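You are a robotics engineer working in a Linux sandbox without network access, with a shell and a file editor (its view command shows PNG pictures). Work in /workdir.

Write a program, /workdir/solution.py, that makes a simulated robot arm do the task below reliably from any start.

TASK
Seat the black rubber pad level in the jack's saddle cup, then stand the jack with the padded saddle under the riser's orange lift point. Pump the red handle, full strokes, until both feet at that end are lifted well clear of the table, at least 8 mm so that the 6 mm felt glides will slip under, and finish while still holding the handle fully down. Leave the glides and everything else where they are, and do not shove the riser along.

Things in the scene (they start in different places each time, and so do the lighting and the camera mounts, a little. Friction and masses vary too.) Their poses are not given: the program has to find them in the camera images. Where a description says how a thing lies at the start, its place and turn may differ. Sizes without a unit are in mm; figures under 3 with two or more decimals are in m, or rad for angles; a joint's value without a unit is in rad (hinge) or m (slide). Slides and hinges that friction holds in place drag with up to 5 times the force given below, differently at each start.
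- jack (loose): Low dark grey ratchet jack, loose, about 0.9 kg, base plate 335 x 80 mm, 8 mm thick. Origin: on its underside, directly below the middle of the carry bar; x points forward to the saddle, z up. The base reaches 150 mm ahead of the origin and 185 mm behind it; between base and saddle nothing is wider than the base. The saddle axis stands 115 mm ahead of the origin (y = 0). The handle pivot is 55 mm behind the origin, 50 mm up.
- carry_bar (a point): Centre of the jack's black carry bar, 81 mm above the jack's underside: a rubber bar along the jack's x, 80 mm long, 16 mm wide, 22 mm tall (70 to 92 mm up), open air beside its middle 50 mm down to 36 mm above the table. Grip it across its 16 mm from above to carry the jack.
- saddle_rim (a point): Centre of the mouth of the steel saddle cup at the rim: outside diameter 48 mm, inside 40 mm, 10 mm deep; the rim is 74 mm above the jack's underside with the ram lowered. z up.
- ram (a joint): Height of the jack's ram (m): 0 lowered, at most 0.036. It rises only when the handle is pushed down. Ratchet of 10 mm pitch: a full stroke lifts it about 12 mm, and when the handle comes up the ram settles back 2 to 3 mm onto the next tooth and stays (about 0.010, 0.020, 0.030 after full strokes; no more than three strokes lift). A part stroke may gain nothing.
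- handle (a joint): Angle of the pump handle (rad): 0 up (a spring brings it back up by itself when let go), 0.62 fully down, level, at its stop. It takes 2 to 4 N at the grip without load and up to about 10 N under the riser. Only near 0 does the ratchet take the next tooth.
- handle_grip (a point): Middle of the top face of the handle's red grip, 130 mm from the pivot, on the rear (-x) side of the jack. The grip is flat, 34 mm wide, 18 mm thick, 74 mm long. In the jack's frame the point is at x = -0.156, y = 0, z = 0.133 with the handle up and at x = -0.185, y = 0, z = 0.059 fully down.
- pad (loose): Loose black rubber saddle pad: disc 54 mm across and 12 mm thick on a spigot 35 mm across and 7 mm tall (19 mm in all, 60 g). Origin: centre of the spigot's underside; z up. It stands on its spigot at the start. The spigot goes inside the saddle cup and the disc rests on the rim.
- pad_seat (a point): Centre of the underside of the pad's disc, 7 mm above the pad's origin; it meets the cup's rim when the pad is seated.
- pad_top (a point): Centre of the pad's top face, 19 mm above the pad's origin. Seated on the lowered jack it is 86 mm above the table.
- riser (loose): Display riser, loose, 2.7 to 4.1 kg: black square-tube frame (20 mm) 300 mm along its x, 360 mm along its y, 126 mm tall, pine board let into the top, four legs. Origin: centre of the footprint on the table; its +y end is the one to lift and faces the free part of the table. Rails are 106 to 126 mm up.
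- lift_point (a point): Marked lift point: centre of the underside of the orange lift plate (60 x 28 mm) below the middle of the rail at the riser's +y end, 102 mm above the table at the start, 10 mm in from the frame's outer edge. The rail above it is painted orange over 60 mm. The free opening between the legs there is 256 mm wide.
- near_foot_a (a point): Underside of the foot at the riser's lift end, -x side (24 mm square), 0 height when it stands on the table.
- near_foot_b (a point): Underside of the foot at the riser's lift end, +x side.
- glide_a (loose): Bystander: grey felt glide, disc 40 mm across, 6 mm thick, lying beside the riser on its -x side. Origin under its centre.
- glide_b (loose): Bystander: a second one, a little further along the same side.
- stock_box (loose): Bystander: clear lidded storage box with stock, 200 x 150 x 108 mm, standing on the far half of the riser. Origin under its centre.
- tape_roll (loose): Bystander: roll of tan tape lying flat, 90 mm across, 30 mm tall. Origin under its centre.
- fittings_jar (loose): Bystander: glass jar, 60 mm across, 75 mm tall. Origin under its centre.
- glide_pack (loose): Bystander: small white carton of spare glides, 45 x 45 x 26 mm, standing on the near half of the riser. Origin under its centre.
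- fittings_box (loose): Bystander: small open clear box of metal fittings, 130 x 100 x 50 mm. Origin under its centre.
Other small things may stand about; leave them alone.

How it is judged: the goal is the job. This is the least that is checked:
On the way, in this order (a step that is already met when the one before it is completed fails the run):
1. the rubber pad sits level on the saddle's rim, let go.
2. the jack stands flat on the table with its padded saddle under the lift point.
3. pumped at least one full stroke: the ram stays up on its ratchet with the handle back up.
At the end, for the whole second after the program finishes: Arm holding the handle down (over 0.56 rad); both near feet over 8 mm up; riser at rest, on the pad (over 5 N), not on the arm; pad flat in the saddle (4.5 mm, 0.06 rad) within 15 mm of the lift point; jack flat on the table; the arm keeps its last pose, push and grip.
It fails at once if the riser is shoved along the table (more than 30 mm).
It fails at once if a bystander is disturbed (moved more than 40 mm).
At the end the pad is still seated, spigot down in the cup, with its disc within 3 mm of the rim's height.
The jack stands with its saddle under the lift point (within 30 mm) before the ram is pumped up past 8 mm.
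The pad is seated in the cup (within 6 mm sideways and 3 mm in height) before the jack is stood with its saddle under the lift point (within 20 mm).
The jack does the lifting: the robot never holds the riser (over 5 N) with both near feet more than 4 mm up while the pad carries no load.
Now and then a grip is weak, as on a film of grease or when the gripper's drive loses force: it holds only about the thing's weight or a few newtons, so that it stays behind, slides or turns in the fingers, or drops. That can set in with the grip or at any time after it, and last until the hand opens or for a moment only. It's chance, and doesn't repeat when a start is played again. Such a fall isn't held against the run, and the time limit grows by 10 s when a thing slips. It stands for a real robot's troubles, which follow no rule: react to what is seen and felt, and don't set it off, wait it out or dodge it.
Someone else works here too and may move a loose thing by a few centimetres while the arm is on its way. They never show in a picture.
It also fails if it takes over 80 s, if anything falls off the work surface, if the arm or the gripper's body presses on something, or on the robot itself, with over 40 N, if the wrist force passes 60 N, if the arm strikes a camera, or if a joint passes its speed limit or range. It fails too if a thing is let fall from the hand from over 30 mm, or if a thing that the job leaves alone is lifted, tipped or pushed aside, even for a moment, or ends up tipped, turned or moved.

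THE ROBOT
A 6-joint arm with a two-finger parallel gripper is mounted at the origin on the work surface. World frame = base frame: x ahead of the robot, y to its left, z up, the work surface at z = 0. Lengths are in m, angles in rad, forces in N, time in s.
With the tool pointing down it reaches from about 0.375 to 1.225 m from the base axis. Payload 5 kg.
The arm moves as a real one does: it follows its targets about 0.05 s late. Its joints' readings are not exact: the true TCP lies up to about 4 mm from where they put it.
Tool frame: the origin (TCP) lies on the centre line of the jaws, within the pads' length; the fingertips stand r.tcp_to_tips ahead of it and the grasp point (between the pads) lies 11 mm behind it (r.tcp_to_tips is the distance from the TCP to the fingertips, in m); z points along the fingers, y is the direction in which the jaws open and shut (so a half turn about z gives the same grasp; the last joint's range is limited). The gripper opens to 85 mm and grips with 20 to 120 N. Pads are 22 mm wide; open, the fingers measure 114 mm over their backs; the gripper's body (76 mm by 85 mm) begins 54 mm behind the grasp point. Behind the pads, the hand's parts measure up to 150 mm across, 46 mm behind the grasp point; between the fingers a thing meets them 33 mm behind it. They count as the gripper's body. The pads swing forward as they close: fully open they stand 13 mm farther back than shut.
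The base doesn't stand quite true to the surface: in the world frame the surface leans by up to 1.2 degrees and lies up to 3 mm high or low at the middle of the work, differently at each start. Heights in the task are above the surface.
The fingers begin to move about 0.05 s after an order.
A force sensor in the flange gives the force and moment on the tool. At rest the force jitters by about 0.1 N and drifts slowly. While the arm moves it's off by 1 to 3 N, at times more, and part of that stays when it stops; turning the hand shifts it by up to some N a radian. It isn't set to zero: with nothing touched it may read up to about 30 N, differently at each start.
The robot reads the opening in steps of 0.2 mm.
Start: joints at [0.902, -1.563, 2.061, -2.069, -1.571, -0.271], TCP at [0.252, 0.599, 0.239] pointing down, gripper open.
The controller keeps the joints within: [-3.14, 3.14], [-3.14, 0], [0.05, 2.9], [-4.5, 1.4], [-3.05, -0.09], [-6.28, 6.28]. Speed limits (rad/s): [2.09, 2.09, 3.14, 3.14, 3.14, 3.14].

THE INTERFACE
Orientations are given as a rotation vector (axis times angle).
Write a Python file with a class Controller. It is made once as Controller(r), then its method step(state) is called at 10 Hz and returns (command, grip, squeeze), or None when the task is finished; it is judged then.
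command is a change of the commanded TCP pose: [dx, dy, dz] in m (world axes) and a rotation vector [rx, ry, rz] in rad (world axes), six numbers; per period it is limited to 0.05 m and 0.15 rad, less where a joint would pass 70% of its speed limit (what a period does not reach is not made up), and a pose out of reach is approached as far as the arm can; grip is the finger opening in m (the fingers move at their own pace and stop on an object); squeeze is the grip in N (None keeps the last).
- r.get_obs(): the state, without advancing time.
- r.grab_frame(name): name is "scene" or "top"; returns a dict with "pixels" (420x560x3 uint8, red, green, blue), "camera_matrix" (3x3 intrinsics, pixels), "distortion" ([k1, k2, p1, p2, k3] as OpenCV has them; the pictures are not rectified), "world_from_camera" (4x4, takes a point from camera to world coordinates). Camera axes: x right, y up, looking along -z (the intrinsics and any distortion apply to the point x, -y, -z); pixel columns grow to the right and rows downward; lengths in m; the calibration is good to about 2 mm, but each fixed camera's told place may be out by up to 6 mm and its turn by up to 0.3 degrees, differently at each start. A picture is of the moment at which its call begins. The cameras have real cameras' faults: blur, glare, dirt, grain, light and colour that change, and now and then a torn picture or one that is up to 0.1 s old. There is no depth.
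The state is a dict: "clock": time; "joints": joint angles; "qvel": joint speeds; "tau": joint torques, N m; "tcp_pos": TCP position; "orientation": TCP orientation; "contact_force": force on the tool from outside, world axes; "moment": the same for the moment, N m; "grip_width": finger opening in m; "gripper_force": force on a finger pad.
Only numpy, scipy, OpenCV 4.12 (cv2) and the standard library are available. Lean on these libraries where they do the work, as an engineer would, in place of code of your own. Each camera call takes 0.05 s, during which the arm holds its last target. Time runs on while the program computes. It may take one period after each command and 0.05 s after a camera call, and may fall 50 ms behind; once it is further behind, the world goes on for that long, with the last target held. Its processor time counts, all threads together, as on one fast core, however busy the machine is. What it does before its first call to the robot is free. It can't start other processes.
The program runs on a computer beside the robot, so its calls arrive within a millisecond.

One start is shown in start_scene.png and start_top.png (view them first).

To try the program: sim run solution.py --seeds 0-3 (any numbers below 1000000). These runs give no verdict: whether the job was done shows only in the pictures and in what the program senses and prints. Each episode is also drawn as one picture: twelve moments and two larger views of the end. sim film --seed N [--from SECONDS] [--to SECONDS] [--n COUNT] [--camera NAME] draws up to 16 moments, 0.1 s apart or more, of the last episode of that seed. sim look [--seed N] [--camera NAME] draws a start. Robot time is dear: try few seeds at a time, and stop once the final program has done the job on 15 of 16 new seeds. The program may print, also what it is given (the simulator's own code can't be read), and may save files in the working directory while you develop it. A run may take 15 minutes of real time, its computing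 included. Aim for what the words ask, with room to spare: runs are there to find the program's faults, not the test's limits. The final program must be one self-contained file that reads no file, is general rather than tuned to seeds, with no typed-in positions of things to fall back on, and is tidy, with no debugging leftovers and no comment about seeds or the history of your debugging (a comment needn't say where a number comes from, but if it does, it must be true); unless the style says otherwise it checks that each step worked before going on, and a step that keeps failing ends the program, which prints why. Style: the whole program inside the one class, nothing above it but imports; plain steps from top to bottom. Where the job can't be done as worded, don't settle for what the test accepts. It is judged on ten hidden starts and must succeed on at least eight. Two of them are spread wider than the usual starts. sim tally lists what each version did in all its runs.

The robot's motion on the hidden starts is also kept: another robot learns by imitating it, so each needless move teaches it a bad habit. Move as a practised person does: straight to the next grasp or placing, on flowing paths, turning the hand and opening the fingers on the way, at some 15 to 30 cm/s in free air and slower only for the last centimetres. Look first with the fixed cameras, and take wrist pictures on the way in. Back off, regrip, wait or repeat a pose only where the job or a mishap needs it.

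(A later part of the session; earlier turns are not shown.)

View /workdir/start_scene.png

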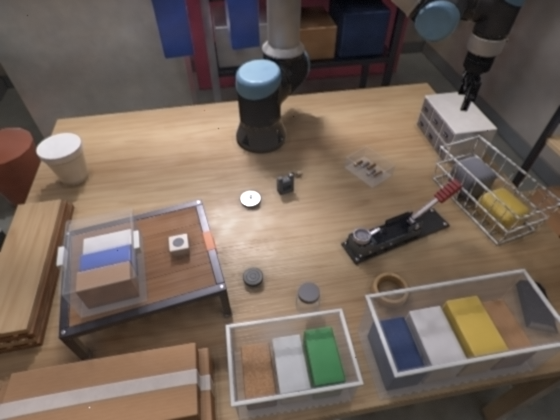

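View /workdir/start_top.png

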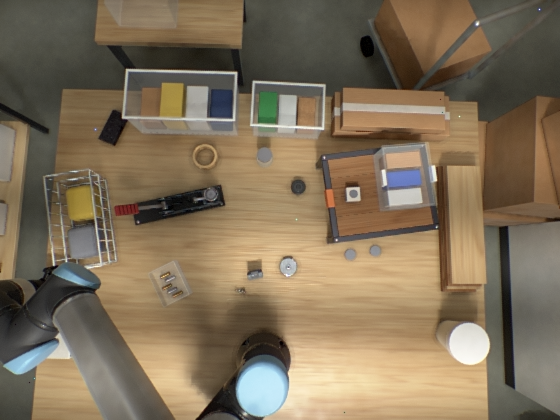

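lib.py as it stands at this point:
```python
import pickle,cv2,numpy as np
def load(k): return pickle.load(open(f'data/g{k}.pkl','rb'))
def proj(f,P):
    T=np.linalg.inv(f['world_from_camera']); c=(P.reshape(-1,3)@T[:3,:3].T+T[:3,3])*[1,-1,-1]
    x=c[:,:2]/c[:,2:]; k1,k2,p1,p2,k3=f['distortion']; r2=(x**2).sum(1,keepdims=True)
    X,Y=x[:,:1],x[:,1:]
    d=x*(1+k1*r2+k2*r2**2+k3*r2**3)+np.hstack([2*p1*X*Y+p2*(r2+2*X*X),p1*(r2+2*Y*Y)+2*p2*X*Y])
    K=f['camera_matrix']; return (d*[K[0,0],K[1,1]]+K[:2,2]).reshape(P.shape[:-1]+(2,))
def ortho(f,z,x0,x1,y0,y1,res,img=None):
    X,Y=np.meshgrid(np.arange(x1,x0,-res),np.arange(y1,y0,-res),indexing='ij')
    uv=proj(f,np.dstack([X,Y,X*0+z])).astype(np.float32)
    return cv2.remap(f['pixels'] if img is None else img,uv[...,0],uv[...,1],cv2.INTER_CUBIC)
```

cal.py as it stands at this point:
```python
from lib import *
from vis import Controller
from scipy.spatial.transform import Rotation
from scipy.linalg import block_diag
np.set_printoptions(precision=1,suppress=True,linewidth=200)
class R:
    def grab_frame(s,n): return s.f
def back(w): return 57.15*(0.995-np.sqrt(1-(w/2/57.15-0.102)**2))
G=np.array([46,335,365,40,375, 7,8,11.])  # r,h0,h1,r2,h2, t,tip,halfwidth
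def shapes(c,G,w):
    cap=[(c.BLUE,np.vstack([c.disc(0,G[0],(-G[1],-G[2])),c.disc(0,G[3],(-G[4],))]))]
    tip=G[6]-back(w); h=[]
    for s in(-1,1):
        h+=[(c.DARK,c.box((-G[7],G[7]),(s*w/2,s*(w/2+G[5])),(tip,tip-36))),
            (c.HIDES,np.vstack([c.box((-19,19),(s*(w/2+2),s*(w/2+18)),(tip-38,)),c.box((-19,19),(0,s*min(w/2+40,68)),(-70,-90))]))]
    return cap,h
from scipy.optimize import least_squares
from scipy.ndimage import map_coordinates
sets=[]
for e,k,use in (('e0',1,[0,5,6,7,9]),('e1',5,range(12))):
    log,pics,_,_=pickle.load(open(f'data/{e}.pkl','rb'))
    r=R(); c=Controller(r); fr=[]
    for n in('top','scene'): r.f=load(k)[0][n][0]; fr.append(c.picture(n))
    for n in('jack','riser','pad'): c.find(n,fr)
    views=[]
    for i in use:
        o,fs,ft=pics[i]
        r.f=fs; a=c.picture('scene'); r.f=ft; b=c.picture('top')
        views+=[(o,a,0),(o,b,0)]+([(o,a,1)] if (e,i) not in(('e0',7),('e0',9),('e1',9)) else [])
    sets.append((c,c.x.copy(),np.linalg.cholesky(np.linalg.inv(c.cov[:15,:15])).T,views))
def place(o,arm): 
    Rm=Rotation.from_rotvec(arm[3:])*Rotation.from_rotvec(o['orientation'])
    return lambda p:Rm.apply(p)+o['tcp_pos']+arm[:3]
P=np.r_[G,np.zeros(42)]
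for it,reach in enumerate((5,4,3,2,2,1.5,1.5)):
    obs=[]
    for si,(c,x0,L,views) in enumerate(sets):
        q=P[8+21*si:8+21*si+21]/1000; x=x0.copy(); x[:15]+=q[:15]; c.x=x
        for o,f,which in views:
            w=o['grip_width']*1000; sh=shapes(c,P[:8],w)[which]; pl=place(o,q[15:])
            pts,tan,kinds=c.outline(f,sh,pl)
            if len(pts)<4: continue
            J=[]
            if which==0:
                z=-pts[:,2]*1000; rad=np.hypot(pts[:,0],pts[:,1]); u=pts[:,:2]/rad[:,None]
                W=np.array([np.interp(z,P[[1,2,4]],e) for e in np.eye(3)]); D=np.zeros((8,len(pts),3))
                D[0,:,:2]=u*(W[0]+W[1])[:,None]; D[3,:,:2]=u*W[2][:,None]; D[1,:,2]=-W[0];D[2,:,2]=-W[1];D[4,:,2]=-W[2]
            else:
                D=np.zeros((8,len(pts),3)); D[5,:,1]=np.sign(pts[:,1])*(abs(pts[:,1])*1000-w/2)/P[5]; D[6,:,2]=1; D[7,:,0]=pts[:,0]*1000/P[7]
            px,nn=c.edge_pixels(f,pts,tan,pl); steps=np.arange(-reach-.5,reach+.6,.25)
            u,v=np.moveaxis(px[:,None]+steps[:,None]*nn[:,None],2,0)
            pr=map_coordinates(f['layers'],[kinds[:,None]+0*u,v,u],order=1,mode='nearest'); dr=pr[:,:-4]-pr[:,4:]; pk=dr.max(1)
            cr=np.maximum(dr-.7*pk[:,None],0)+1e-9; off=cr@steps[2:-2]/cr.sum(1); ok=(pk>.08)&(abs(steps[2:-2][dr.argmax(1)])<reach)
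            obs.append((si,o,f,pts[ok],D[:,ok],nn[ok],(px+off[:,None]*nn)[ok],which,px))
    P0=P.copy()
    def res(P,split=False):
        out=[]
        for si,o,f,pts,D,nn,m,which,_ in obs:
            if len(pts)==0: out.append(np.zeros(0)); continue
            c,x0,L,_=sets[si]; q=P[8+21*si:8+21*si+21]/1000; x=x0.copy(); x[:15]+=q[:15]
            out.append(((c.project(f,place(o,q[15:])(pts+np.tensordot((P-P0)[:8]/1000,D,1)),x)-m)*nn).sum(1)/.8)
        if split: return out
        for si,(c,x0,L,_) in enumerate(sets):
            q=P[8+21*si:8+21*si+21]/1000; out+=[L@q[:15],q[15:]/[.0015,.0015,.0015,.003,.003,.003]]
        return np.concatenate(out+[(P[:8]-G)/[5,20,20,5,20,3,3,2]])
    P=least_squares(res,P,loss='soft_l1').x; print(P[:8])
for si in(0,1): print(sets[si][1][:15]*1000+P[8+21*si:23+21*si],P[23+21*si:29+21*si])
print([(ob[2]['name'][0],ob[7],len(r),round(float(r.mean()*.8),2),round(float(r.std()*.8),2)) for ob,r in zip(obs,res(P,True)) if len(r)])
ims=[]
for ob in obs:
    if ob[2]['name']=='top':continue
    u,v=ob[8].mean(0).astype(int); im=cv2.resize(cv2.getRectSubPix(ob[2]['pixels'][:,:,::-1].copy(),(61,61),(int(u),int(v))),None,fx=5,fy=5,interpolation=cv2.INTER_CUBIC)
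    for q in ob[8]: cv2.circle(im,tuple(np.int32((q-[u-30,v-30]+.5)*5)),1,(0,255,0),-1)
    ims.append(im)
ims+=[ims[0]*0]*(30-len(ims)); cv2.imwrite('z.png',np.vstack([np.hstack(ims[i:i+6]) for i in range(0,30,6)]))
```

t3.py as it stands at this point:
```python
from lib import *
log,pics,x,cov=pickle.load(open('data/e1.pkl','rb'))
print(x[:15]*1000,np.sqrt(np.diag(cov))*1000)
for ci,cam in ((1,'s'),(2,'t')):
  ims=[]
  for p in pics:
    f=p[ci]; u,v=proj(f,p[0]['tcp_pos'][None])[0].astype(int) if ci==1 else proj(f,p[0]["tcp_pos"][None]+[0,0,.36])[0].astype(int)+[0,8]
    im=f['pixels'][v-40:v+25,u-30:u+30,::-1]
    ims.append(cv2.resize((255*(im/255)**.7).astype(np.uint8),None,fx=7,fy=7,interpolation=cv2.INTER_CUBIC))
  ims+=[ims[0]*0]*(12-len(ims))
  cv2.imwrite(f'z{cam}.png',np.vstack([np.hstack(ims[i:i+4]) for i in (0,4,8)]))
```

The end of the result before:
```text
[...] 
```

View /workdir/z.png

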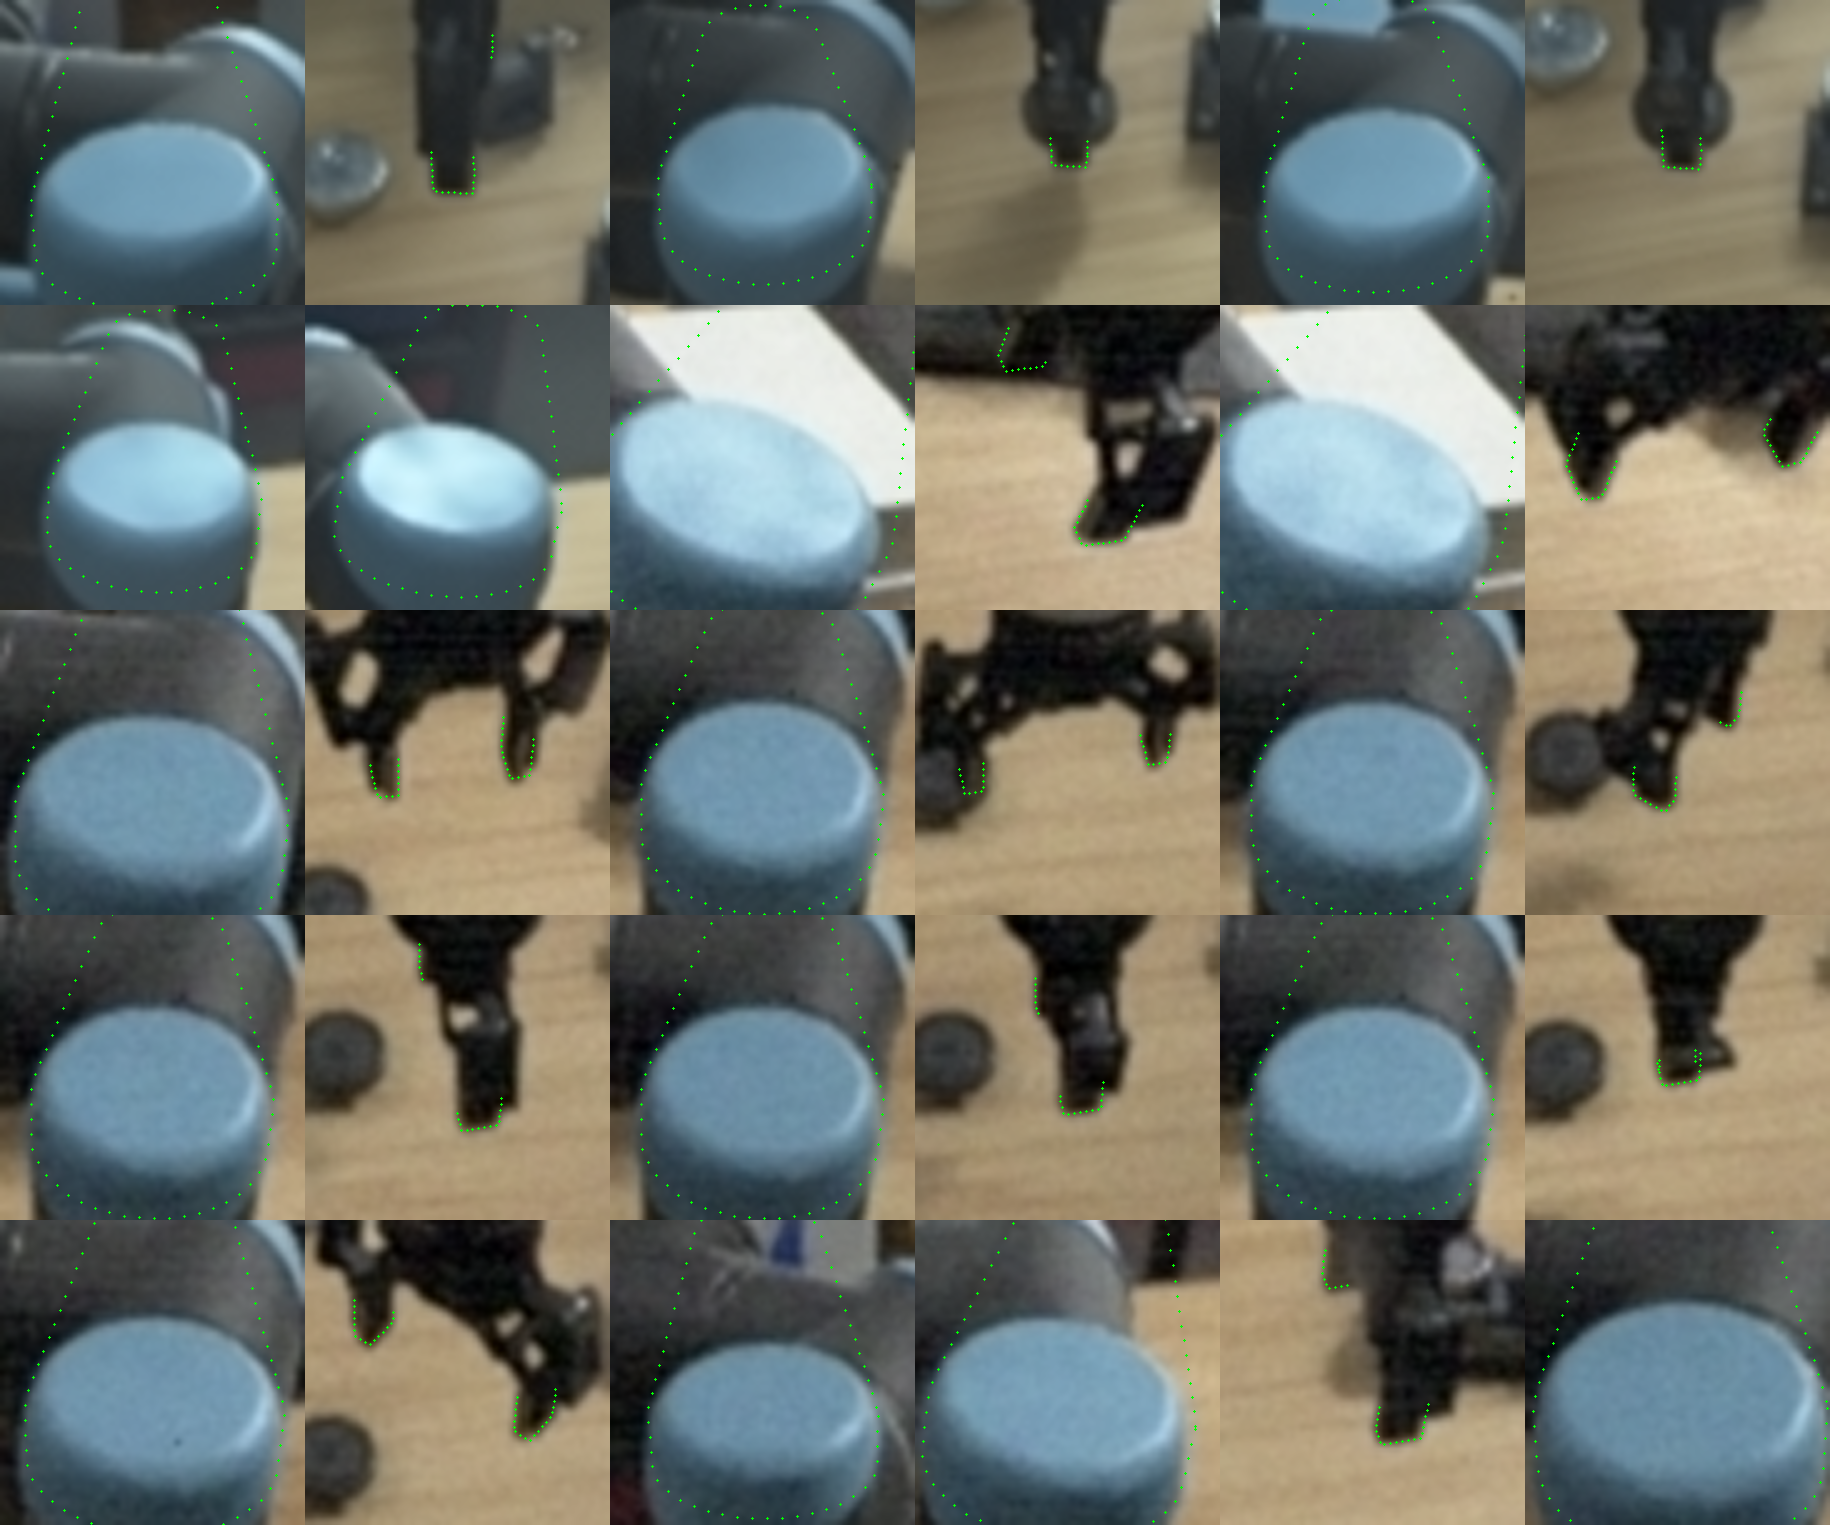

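```bash
cd /workdir; sed -i 's/G=np.array(\[46,335,365,40,375, 7,8,11.\])/G=np.array([45,300,328,39,338, 7,8,10.])/; s/\[5,20,20,5,20,3,3,2\]/[5,10,5,3,20,3,3,2]/' cal.py; OMP_NUM_THREADS=1 python3 cal.py
```

View /workdir/z.png

```text
[ 45.  299.2 319.1  39.7 336.5   8.2  10.    9.5]
[ 45.6 301.8 316.4  39.1 336.6   8.7   9.5   9.4]
[ 45.6 301.7 316.7  39.4 336.4   8.9   9.2   9.2]
[ 45.7 304.2 316.7  39.4 336.2   9.3   9.1   9.2]
[ 45.7 305.8 316.9  39.4 336.    9.6   9.1   9.3]
[ 45.8 310.2 316.4  39.3 335.8   9.6   9.3   9.3]
[ 45.8 312.8 316.5  39.3 335.7   9.7   9.5   9.3]
[  2.7  -3.    3.5  -5.2  -4.4  -1.1   5.9   0.5   4.6  -2.5   0.8   0.2  -4.6 -11.3   0.4] [-0.6  0.4 -0.4  0.8 -0.8 -0.5]
[ 0.3 -3.   8.1  1.3 -1.9  6.3  1.8  0.3  0.6  1.6 -3.1  0.3 -3.4  6.8 15.2] [-0.4  0.3 -0.2  1.4 -0.8 -2. ]
[('s', 0, 27, 0.05, 0.21), ('t', 0, 50, 0.1, 0.33), ('s', 1, 24, -0.12, 0.19), ('s', 0, 25, -0.08, 0.17), ('t', 0, 50, 0.12, 0.31), ('s', 1, 13, 0.1, 0.18), ('s', 0, 28, -0.04, 0.18), ('t', 0, 50, 0.06, 0.24), ('s', 1, 12, 0.06, 0.13), ('s', 0, 21, -0.04, 0.2), ('t', 0, 47, 0.0, 0.24), ('s', 0, 9, 0.04, 0.46), ('t', 0, 44, 0.02, 0.37), ('s', 0, 2, 0.13, 0.06), ('t', 0, 37, 0.15, 0.49), ('s', 1, 18, -0.08, 0.23), ('s', 0, 1, 0.36, 0.0), ('t', 0, 37, 0.14, 0.48), ('s', 1, 36, -0.09, 0.44), ('s', 0, 30, 0.02, 0.25), ('t', 0, 45, -0.01, 0.36), ('s', 1, 37, -0.17, 0.51), ('s', 0, 26, -0.21, 0.25), ('t', 0, 49, 0.12, 0.31), ('s', 1, 18, -0.43, 0.48), ('s', 0, 27, -0.27, 0.3), ('t', 0, 48, 0.1, 0.32), ('s', 1, 25, 0.2, 0.38), ('s', 0, 28, -0.24, 0.28), ('t', 0, 48, 0.08, 0.32), ('s', 1, 19, 0.21, 0.18), ('s', 0, 26, -0.22, 0.22), ('t', 0, 48, 0.07, 0.33), ('s', 1, 21, 0.15, 0.21), ('s', 0, 28, -0.24, 0.25), ('t', 0, 48, 0.09, 0.31), ('s', 1, 16, 0.08, 0.39), ('s', 0, 30, -0.14, 0.27), ('t', 0, 49, 0.05, 0.39), ('s', 1, 33, -0.07, 0.33), ('s', 0, 27, -0.08, 0.44), ('t', 0, 50, -0.08, 0.35), ('s', 0, 26, 0.04, 0.33), ('t', 0, 45, 0.09, 0.36), ('s', 1, 28, 0.01, 0.4), ('s',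 0, 35, -0.1, 0.28), ('t', 0, 39, 0.01, 0.39), ('s', 1, 17, -0.01, 0.23)]
```

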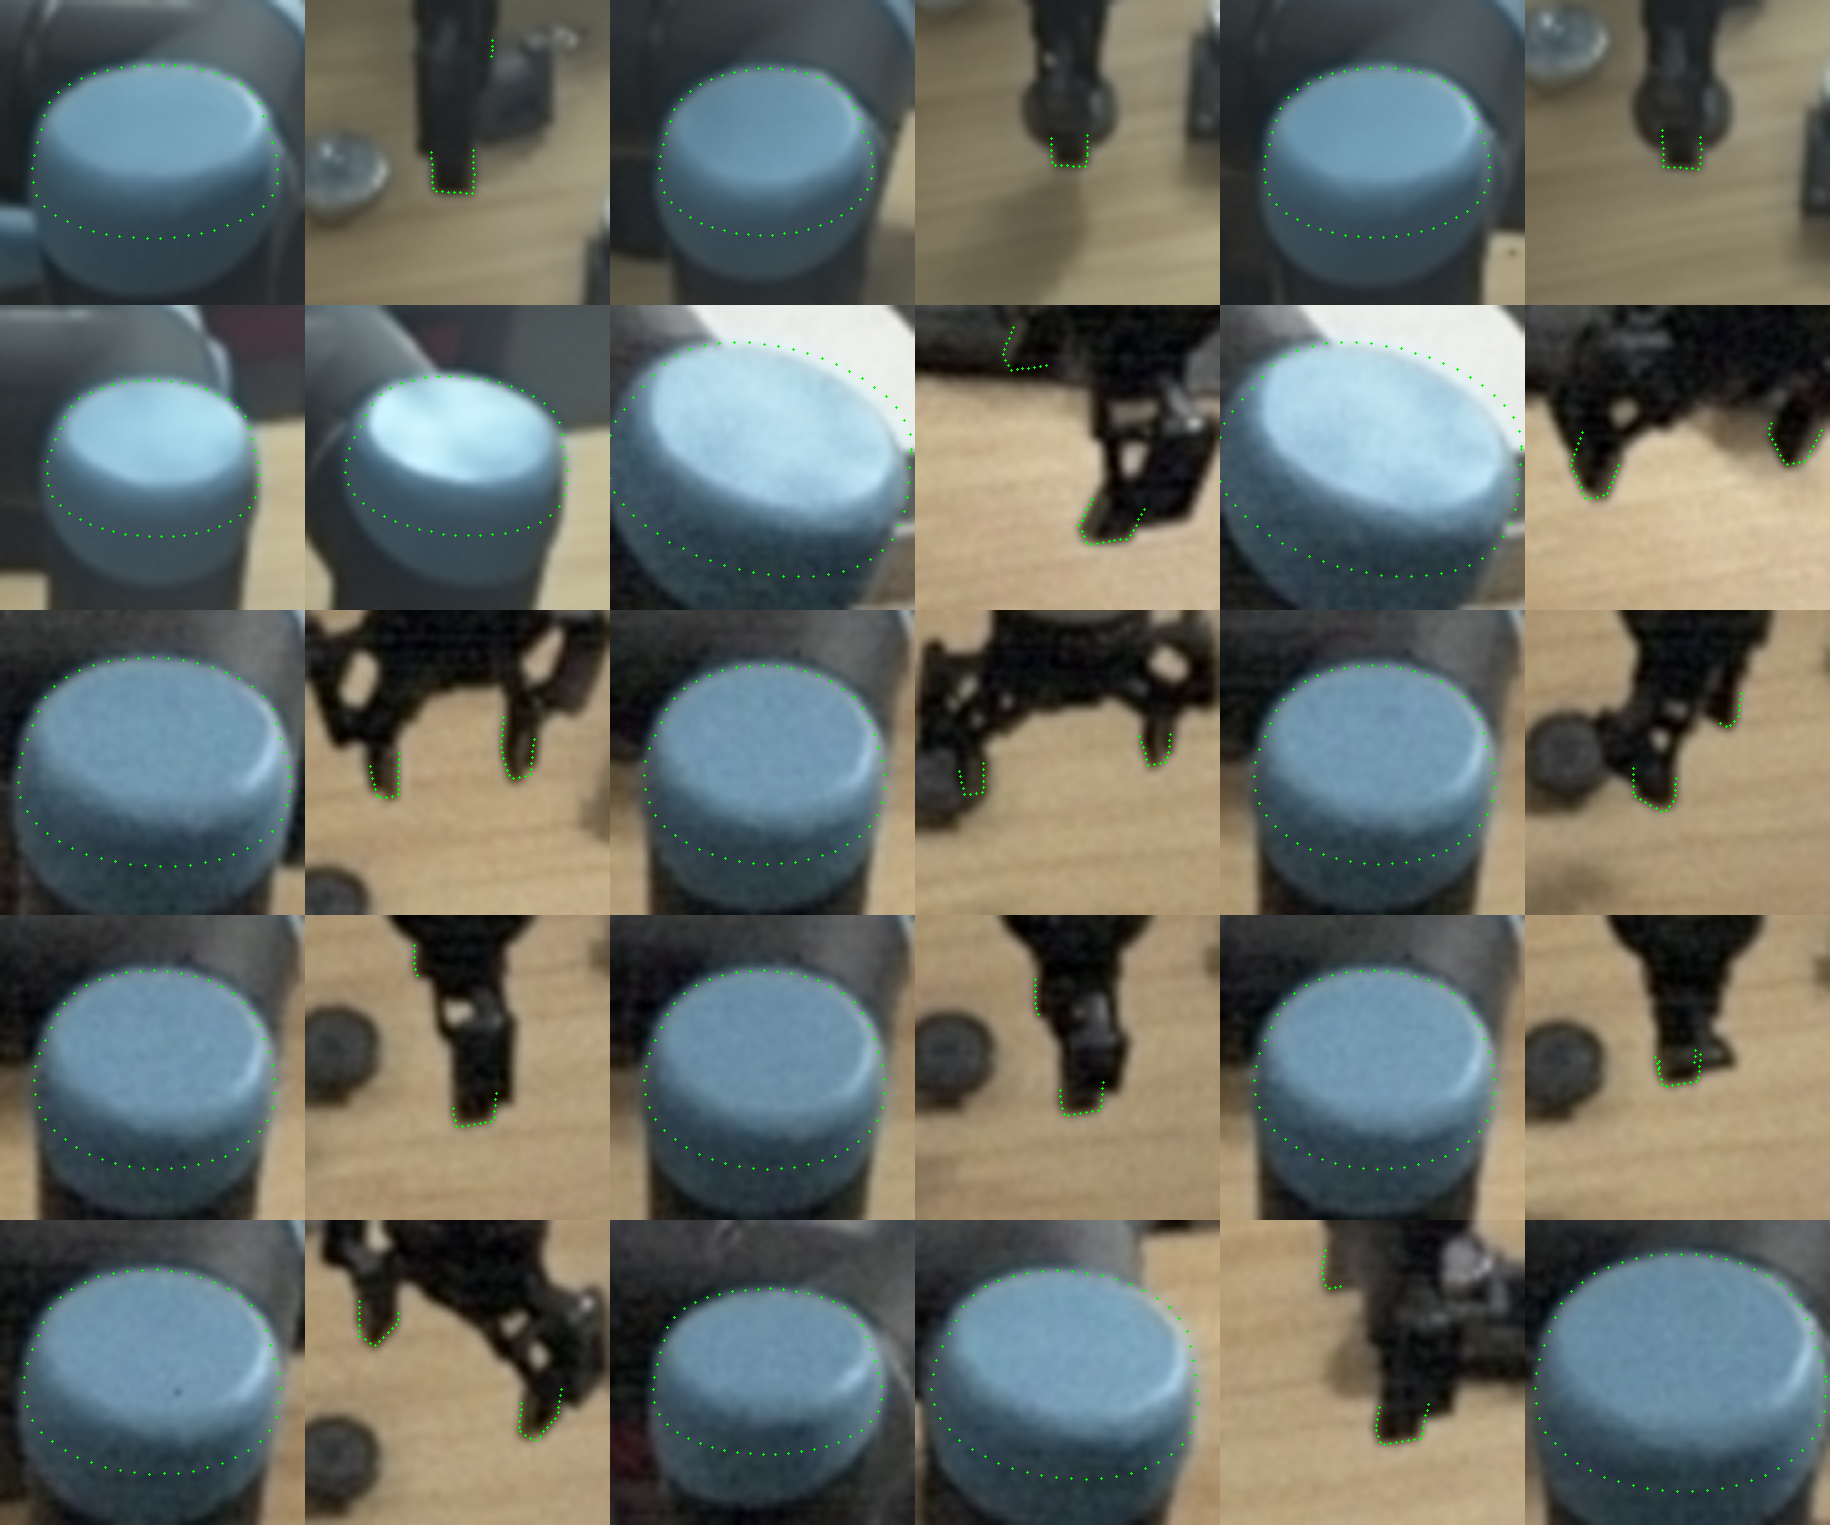

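```bash
cd /workdir; cat > fk.py <<'E'
from lib import *
from scipy.optimize import least_squares
from scipy.spatial.transform import Rotation as Ro
def fk(q,P):
    d=[P[0],0,0,P[3],P[4],P[5]]; a=[0,-P[1],-P[2],0,0,0]; al=[np.pi/2,0,0,np.pi/2,-np.pi/2,0]
    T=np.diag([-1.,-1,1,1]); fr=[]
    for i in range(6):
        fr.append(T); c,s,ca,sa=np.cos(q[i]),np.sin(q[i]),np.cos(al[i]),np.sin(al[i])
        T=T@np.array([[c,-s*ca,s*sa,a[i]*c],[s,c*ca,-c*sa,a[i]*s],[0,sa,ca,d[i]],[0,0,0,1]])
    return T,fr
if __name__=='__main__':
  log=pickle.load(open('data/e1.pkl','rb'))[0]
  r=least_squares(lambda P:np.concatenate([fk(o['joints'],P)[0][:3,3]-o['tcp_pos'] for o in log[::3]]+[1e-3*(P[:1]-.181)]),[.18,.613,.571,.174,.12,.28]); print(r.x,abs(r.fun).max())
E
python3 fk.py
cat > cal2.py <<'E'
import sys
src=open('cal.py').read()
exec(src[:src.index('sets=[]')].replace('45,300,328,39,338','45.7,290,318,39.3,336'))
from fk import fk
DH=[.181,.613,.571,.174,.12,.28]
MODE=sys.argv[1]
class C(Controller):
    def project(s,f,p,x=None):
        x=s.x if x is None else x
        K=f['camera_matrix'].copy(); e=s.foc[f['name']=='scene']; K[0,0]*=1+e;K[1,1]*=1+e
        return Controller.project(s,dict(f,camera_matrix=K),p,x)
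    foc=[0,0]
def place(o,dq):
    fr=fk(o['joints'],DH)[1]; w=sum(T[:3,2]*d for T,d in zip(fr,dq)); t=sum(np.cross(T[:3,2],o['tcp_pos']-T[:3,3])*d for T,d in zip(fr,dq))
    Rm=Rotation.from_rotvec(w)*Rotation.from_rotvec(o['orientation'])
    return (lambda p:Rm.apply(p)+o['tcp_pos']+t)
sets=[]
for e,k,use in (('e0',1,[0,5,6,7,9]),('e1',5,[0,2,3,4,5,6,8,9,10,11])):
    log,pics,_,_=pickle.load(open(f'data/{e}.pkl','rb'))
    r=R(); c=C(r); fr=[]
    for n in('top','scene'): r.f=load(k)[0][n][0]; fr.append(c.picture(n))
    for n in('jack','riser','pad'): c.find(n,fr)
    views=[(None,f,n) for f in fr for n in('jack','riser','pad')]
    for i in use:
        o,fs,ft=pics[i]
        r.f=fs; a=c.picture('scene'); r.f=ft; b=c.picture('top')
        views+=[(o,a,0),(o,b,0)]+([(o,a,1)] if (e,i) not in(('e0',7),('e0',9),('e1',9)) else [])
    P=np.r_[c.x,np.zeros(8)]
    sd=np.r_[([.0035]*3+[.0022]*3)*2,.002,.011,.011,[1]*9,[.002]*6,[.004 if 'f' in MODE else 1e-6]*2]
    for reach in (4,3,2,1.5,1.5):
        obs=[]; c.x=P[:24].copy(); c.foc=P[30:]
        def pl(o,which,P): return place(o,P[24:30]) if o else (lambda p:c.on_table(P[c.SLOT[which]],p,P[:24]))
        for o,f,which in views:
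            sh=shapes(c,np.array([45.7,290,318,39.3,336,9,9,9.5]),o['grip_width']*1000)[which] if o else c.shapes[which]
            pts,tan,kinds=c.outline(f,sh,pl(o,which,P))
            px,nn=c.edge_pixels(f,pts,tan,pl(o,which,P)); steps=np.arange(-reach-.5,reach+.6,.25)
            u,v=np.moveaxis(px[:,None]+steps[:,None]*nn[:,None],2,0)
            pr=map_coordinates(f['layers'],[kinds[:,None]+0*u,v,u],order=1,mode='nearest'); dr=pr[:,:-4]-pr[:,4:]; pk=dr.max(1)
            cr=np.maximum(dr-.7*pk[:,None],0)+1e-9; off=cr@steps[2:-2]/cr.sum(1); ok=(pk>.06)&(abs(steps[2:-2][dr.argmax(1)])<reach)&(kinds!=1)
            if ok.sum()>6: obs.append((o,f,pts[ok],nn[ok],(px+off[:,None]*nn)[ok],which))
        def res(P,split=False):
            c.foc=P[30:]
            out=[((c.project(f,pl(o,which,P)(pts),P[:24])-m)*nn).sum(1) for o,f,pts,nn,m,which in obs]
            if split: return out
            return np.concatenate([(r-.8*r.mean())/.7 for r in out]+[(P-np.r_[np.zeros(15),c.x[15:],np.zeros(8)])/sd])
        s=least_squares(res,P,x_scale=np.minimum(sd,.01)); P=s.x
    print(k,'cost',round(s.cost,1),P[:15]*1000,'dq',P[24:30]*1000,'foc',P[30:]*1000)
    print([(ob[1]['name'][0],ob[5],round(float(r.mean()),2),round(float(r.std()),2)) for ob,r in zip(obs,res(P,True))])
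    if k==1:
        o=pics[3][0]; t=place(o,P[24:30])(np.array([[0,s*.046,-.005] for s in(-1,1)])); print('tip above table',(t[:,2]-c.table_z(t,P[:24]))*1000)
E
export OMP_NUM_THREADS=1; python3 cal2.py n; python3 cal2.py f
```

```text
[0.181   0.613   0.571   0.174   0.12    0.28195] 2.146394173507815e-12
TypeError: only length-1 arrays can be converted to Python scalars

The above exception was the direct cause of the following exception:

Traceback (most recent call last):
  File "/workdir/cal2.py", line 35, in <module>
    pts,tan,kinds=c.outline(f,sh,pl(o,which,P))
                  ~~~~~~~~~^^^^^^^^^^^^^^^^^^^^
  File "/workdir/vis.py", line 107, in outline
    pixels = self.project(frame, place(points))
  File "/workdir/cal2.py", line 10, in project
    K=f['camera_matrix'].copy(); e=s.foc[f['name']=='scene']; K[0,0]*=1+e;K[1,1]*=1+e
                                                              ~^^^^^
ValueError: setting an array element with a sequence.
TypeError: only length-1 arrays can be converted to Python scalars

The above exception was the direct cause of the following exception:

Traceback (most recent call last):
  File "/workdir/cal2.py", line 35, in <module>
    pts,tan,kinds=c.outline(f,sh,pl(o,which,P))
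                  ~~~~~~~~~^^^^^^^^^^^^^^^^^^^^
  File "/workdir/vis.py", line 107, in outline
    pixels = self.project(frame, place(points))
  File "/workdir/cal2.py", line 10, in project
    K=f['camera_matrix'].copy(); e=s.foc[f['name']=='scene']; K[0,0]*=1+e;K[1,1]*=1+e
                                                              ~^^^^^
ValueError: setting an array element with a sequence.
```

```bash
cd /workdir; sed -i "s/s.foc\[f\['name'\]=='scene'\]/s.foc[int(f['name']=='scene')]/; s/.12,.28\]/.12,.28195]/" cal2.py; export OMP_NUM_THREADS=1; python3 cal2.py n; python3 cal2.py f
```

```text
1 cost 109.1 [  1.9  -2.8   2.6  -4.5  -3.8  -1.4   5.5   1.1   4.   -1.4   2.    0.3  -4.5 -12.8   1.8] dq [ 0.5 -2.5  3.8 -1.6  1.5  0.4] foc [-0. -0.]
[('t', 'jack', -0.07, 0.13), ('t', 'riser', -0.04, 0.21), ('t', 'pad', -0.12, 0.16), ('s', 'jack', 0.27, 0.37), ('s', 'riser', 0.16, 0.3), ('s', 'pad', -0.23, 0.32), ('s', 0, -0.08, 0.19), ('t', 0, 0.2, 0.41), ('s', 1, -0.11, 0.23), ('s', 0, -0.12, 0.18), ('t', 0, 0.18, 0.37), ('s', 1, 0.08, 0.2), ('s', 0, -0.09, 0.17), ('t', 0, 0.14, 0.31), ('s', 1, 0.04, 0.29), ('s', 0, -0.06, 0.2), ('t', 0, 0.09, 0.36), ('s', 0, -0.17, 0.4), ('t', 0, -0.08, 0.4)]
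tip above table [4.6 5.9]
5 cost 151.3 [ 2.7 -2.7  5.1 -0.1 -0.1  5.2  2.4 -1.1  1.6  0.3 -2.  -1.9 -2.3  5.2 13.6] dq [-2.1 -1.1  1.2 -3.2  1.2  0.2] foc [-0. -0.]
[('t', 'jack', -0.2, 0.23), ('t', 'riser', 0.04, 0.24), ('t', 'pad', 0.03, 0.18), ('s', 'jack', 0.43, 0.41), ('s', 'riser', 0.33, 0.32), ('s', 'pad', 0.13, 0.25), ('s', 0, -0.24, 0.32), ('t', 0, 0.29, 0.28), ('s', 1, -0.17, 0.24), ('s', 0, -0.09, 0.25), ('t', 0, 0.08, 0.27), ('s', 1, -0.04, 0.49), ('s', 0, -0.11, 0.17), ('t', 0, 0.23, 0.35), ('s', 1, -0.37, 0.6), ('s', 0, -0.13, 0.18), ('t', 0, 0.18, 0.28), ('s', 1, 0.28, 0.35), ('s', 0, -0.14, 0.22), ('t', 0, 0.2, 0.32), ('s', 1, 0.3, 0.17), ('s', 0, -0.11, 0.17), ('t', 0, 0.19, 0.33), ('s', 1, 0.28, 0.18), ('s', 0, -0.1, 0.16), ('t', 0, 0.08, 0.31), ('s', 1, -0.0, 0.35), ('s', 0, -0.11, 0.32), ('t', 0, 0.0, 0.26), ('s', 0, -0.03, 0.23), ('t', 0, 0.24, 0.31), ('s', 1, 0.08, 0.34), ('s', 0, -0.12, 0.22), ('t', 0, 0.13, 0.34), ('s', 1, 0.07, 0.24)]
1 cost 108.0 [  1.9  -2.8   1.4  -4.5  -4.   -1.3   4.2   1.3   2.7  -1.5   2.    0.2  -4.3 -13.    1.4] dq [ 0.5 -2.6  3.5 -1.6  1.5  0.4] foc [-1.6 -2.8]
[('t', 'jack', -0.08, 0.13), ('t', 'riser', -0.04, 0.21), ('t', 'pad', -0.24, 0.18), ('s', 'jack', 0.25, 0.37), ('s', 'riser', 0.16, 0.29), ('s', 'pad', -0.37, 0.3), ('s', 0, -0.07, 0.2), ('t', 0, 0.2, 0.41), ('s', 1, -0.11, 0.23), ('s', 0, -0.12, 0.18), ('t', 0, 0.18, 0.37), ('s', 1, 0.09, 0.2), ('s', 0, -0.1, 0.17), ('t', 0, 0.14, 0.31), ('s', 1, 0.04, 0.29), ('s', 0, -0.07, 0.2), ('t', 0, 0.09, 0.36), ('s', 0, -0.18, 0.39), ('t', 0, -0.07, 0.4)]
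tip above table [4.5 5.8]
5 cost 153.8 [ 2.7 -2.6  4.1 -0.1 -0.3  5.3  2.3 -1.1  1.7  0.1 -1.9 -2.1 -2.1  5.  12.9] dq [-2.  -1.3  1.  -3.5  1.1  0.1] foc [-1.5 -0.6]
[('t', 'jack', -0.22, 0.23), ('t', 'riser', 0.04, 0.24), ('t', 'pad', 0.03, 0.18), ('s', 'jack', 0.43, 0.41), ('s', 'riser', 0.32, 0.33), ('s', 'pad', 0.1, 0.31), ('s', 0, -0.26, 0.23), ('t', 0, 0.29, 0.28), ('s', 1, -0.19, 0.25), ('s', 0, -0.1, 0.25), ('t', 0, 0.09, 0.27), ('s', 1, -0.03, 0.49), ('s', 0, -0.12, 0.17), ('t', 0, 0.23, 0.35), ('s', 1, -0.36, 0.6), ('s', 0, -0.14, 0.18), ('t', 0, 0.18, 0.28), ('s', 1, 0.29, 0.34), ('s', 0, -0.15, 0.22), ('t', 0, 0.2, 0.32), ('s', 1, 0.32, 0.18), ('s', 0, -0.12, 0.17), ('t', 0, 0.19, 0.32), ('s', 1, 0.29, 0.18), ('s', 0, -0.11, 0.16), ('t', 0, 0.08, 0.31), ('s', 1, -0.03, 0.31), ('s', 0, -0.13, 0.32), ('t', 0, 0.01, 0.26), ('s', 0, -0.04, 0.23), ('t', 0, 0.25, 0.31), ('s', 1, 0.08, 0.34), ('s', 0, -0.12, 0.22), ('t', 0, 0.13, 0.34), ('s', 1, 0.08, 0.23)]
```

```bash
cd /workdir; for s in $(seq 21 60); do p=$(sim look --seed $s --camera top | cut -d' ' -f2); cp $p data/look$s.png; done; python3 - <<'E'
import cv2,numpy as np
ims=[cv2.imread(f'data/look{s}.png') for s in range(21,61)]; print(ims[0].shape)
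ims=[cv2.resize(i,(560,420),interpolation=cv2.INTER_AREA)[105:310,60:460] for i in ims]
cv2.imwrite('z.png',np.vstack([np.hstack(ims[i:i+5]) for i in range(0,40,5)]))
E
```

View /workdir/z.png

```text
(420, 560, 3)
```

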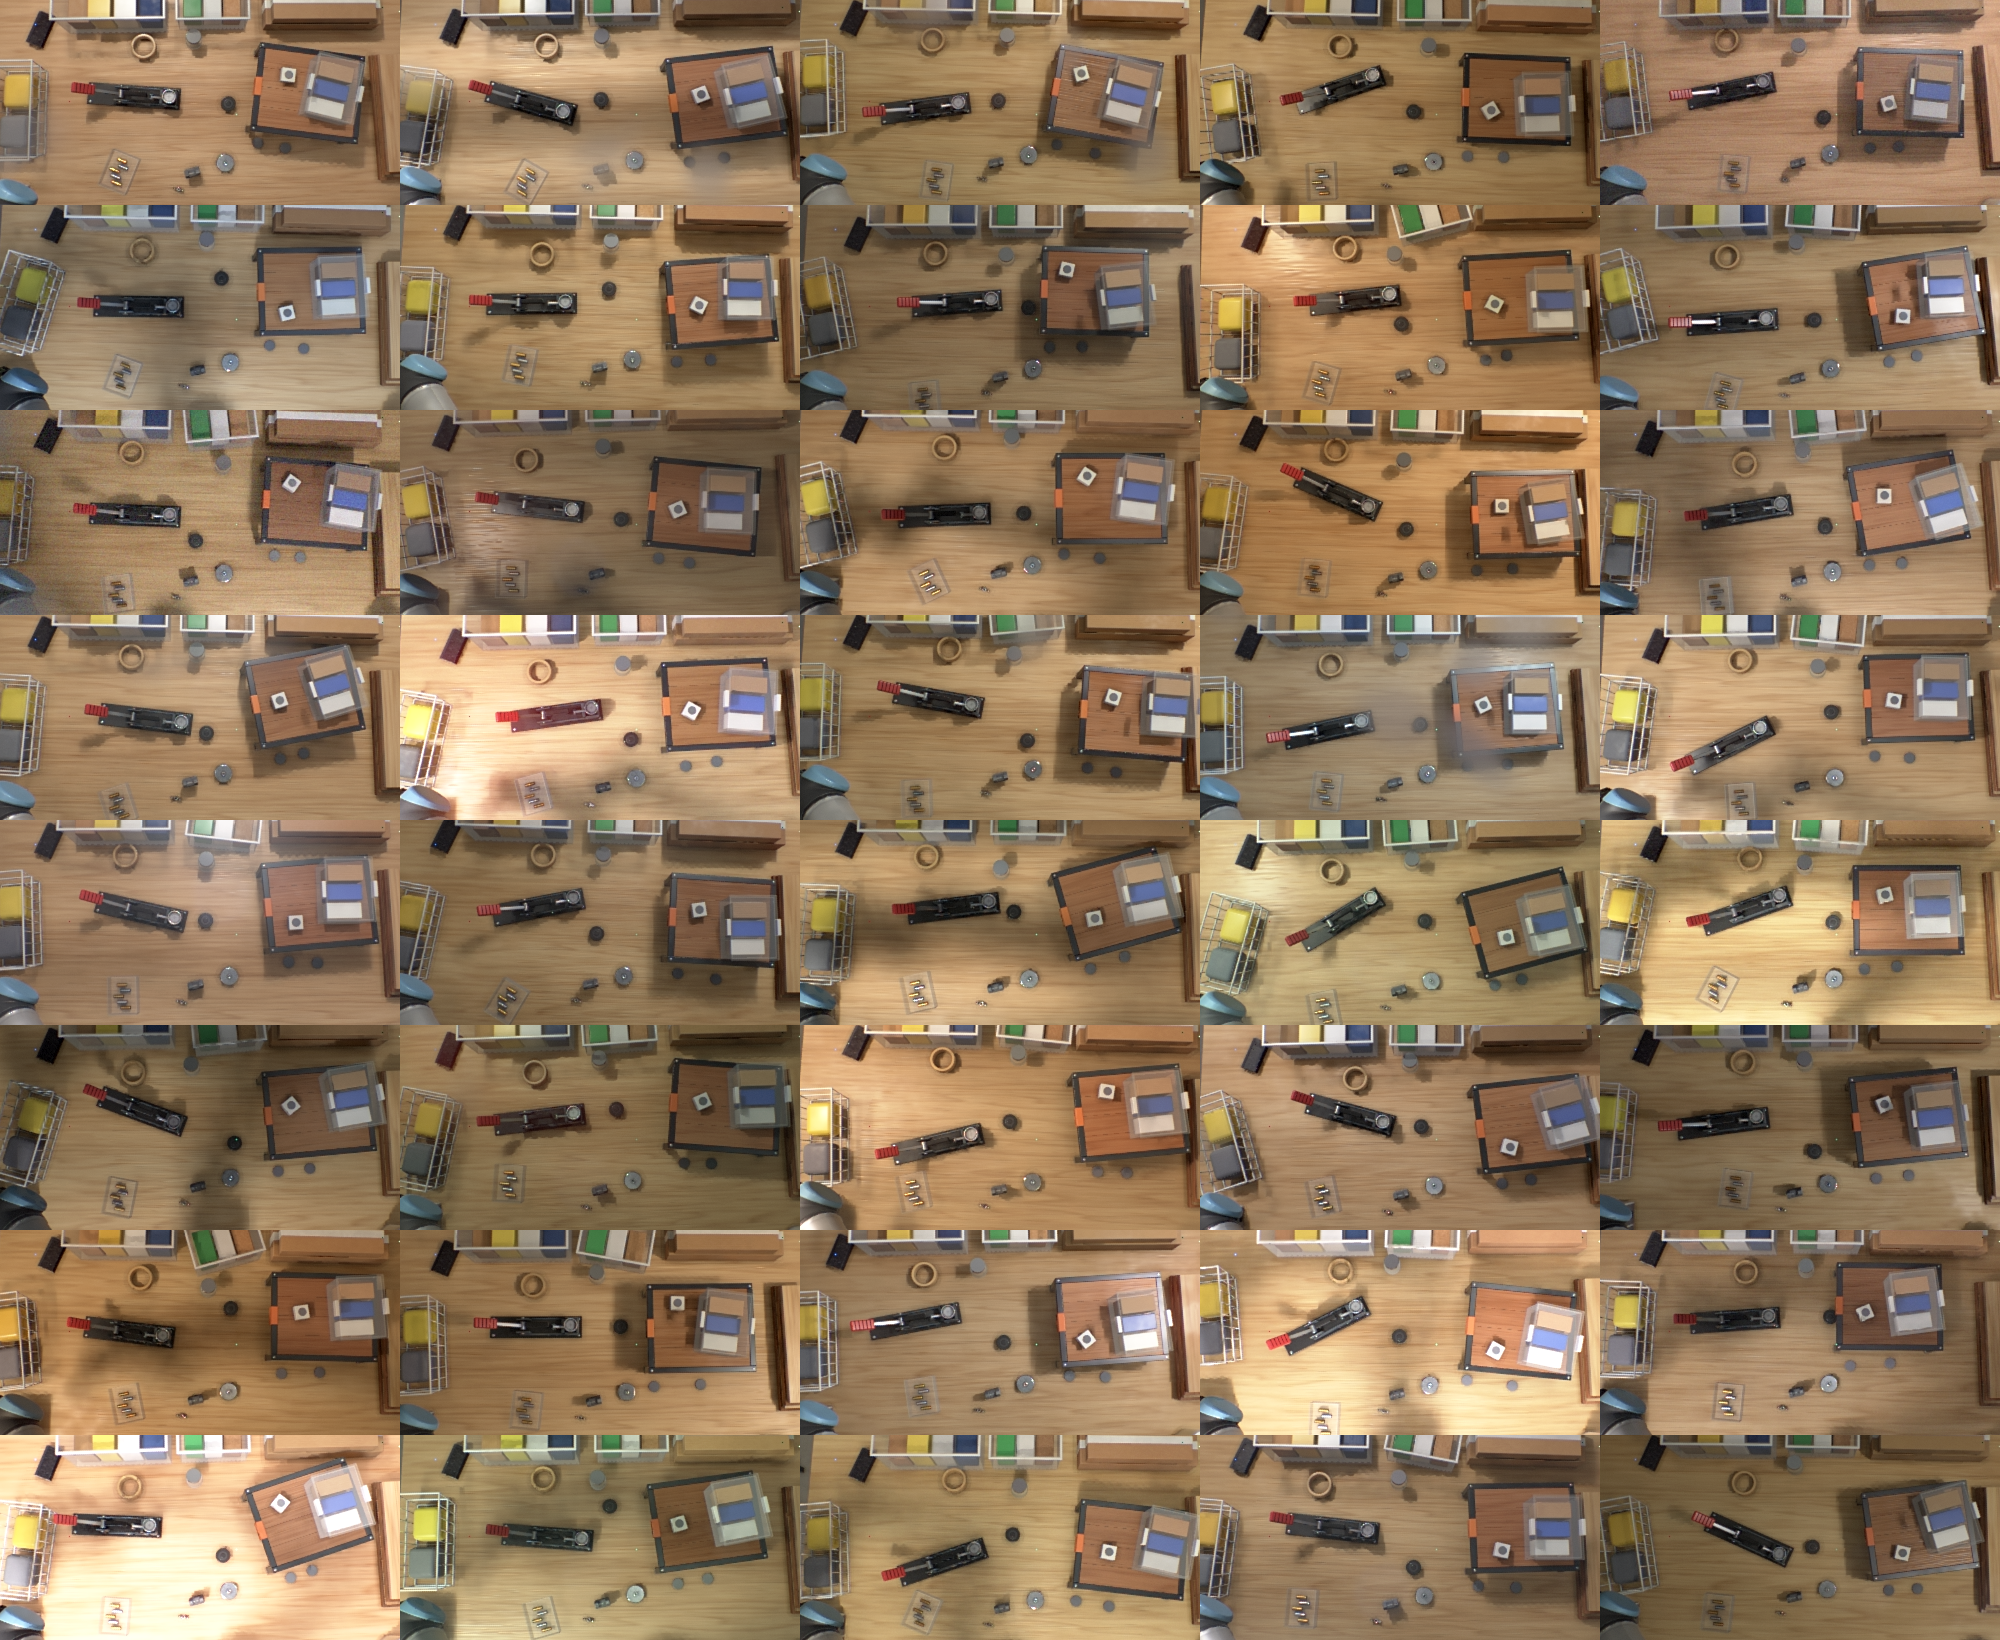

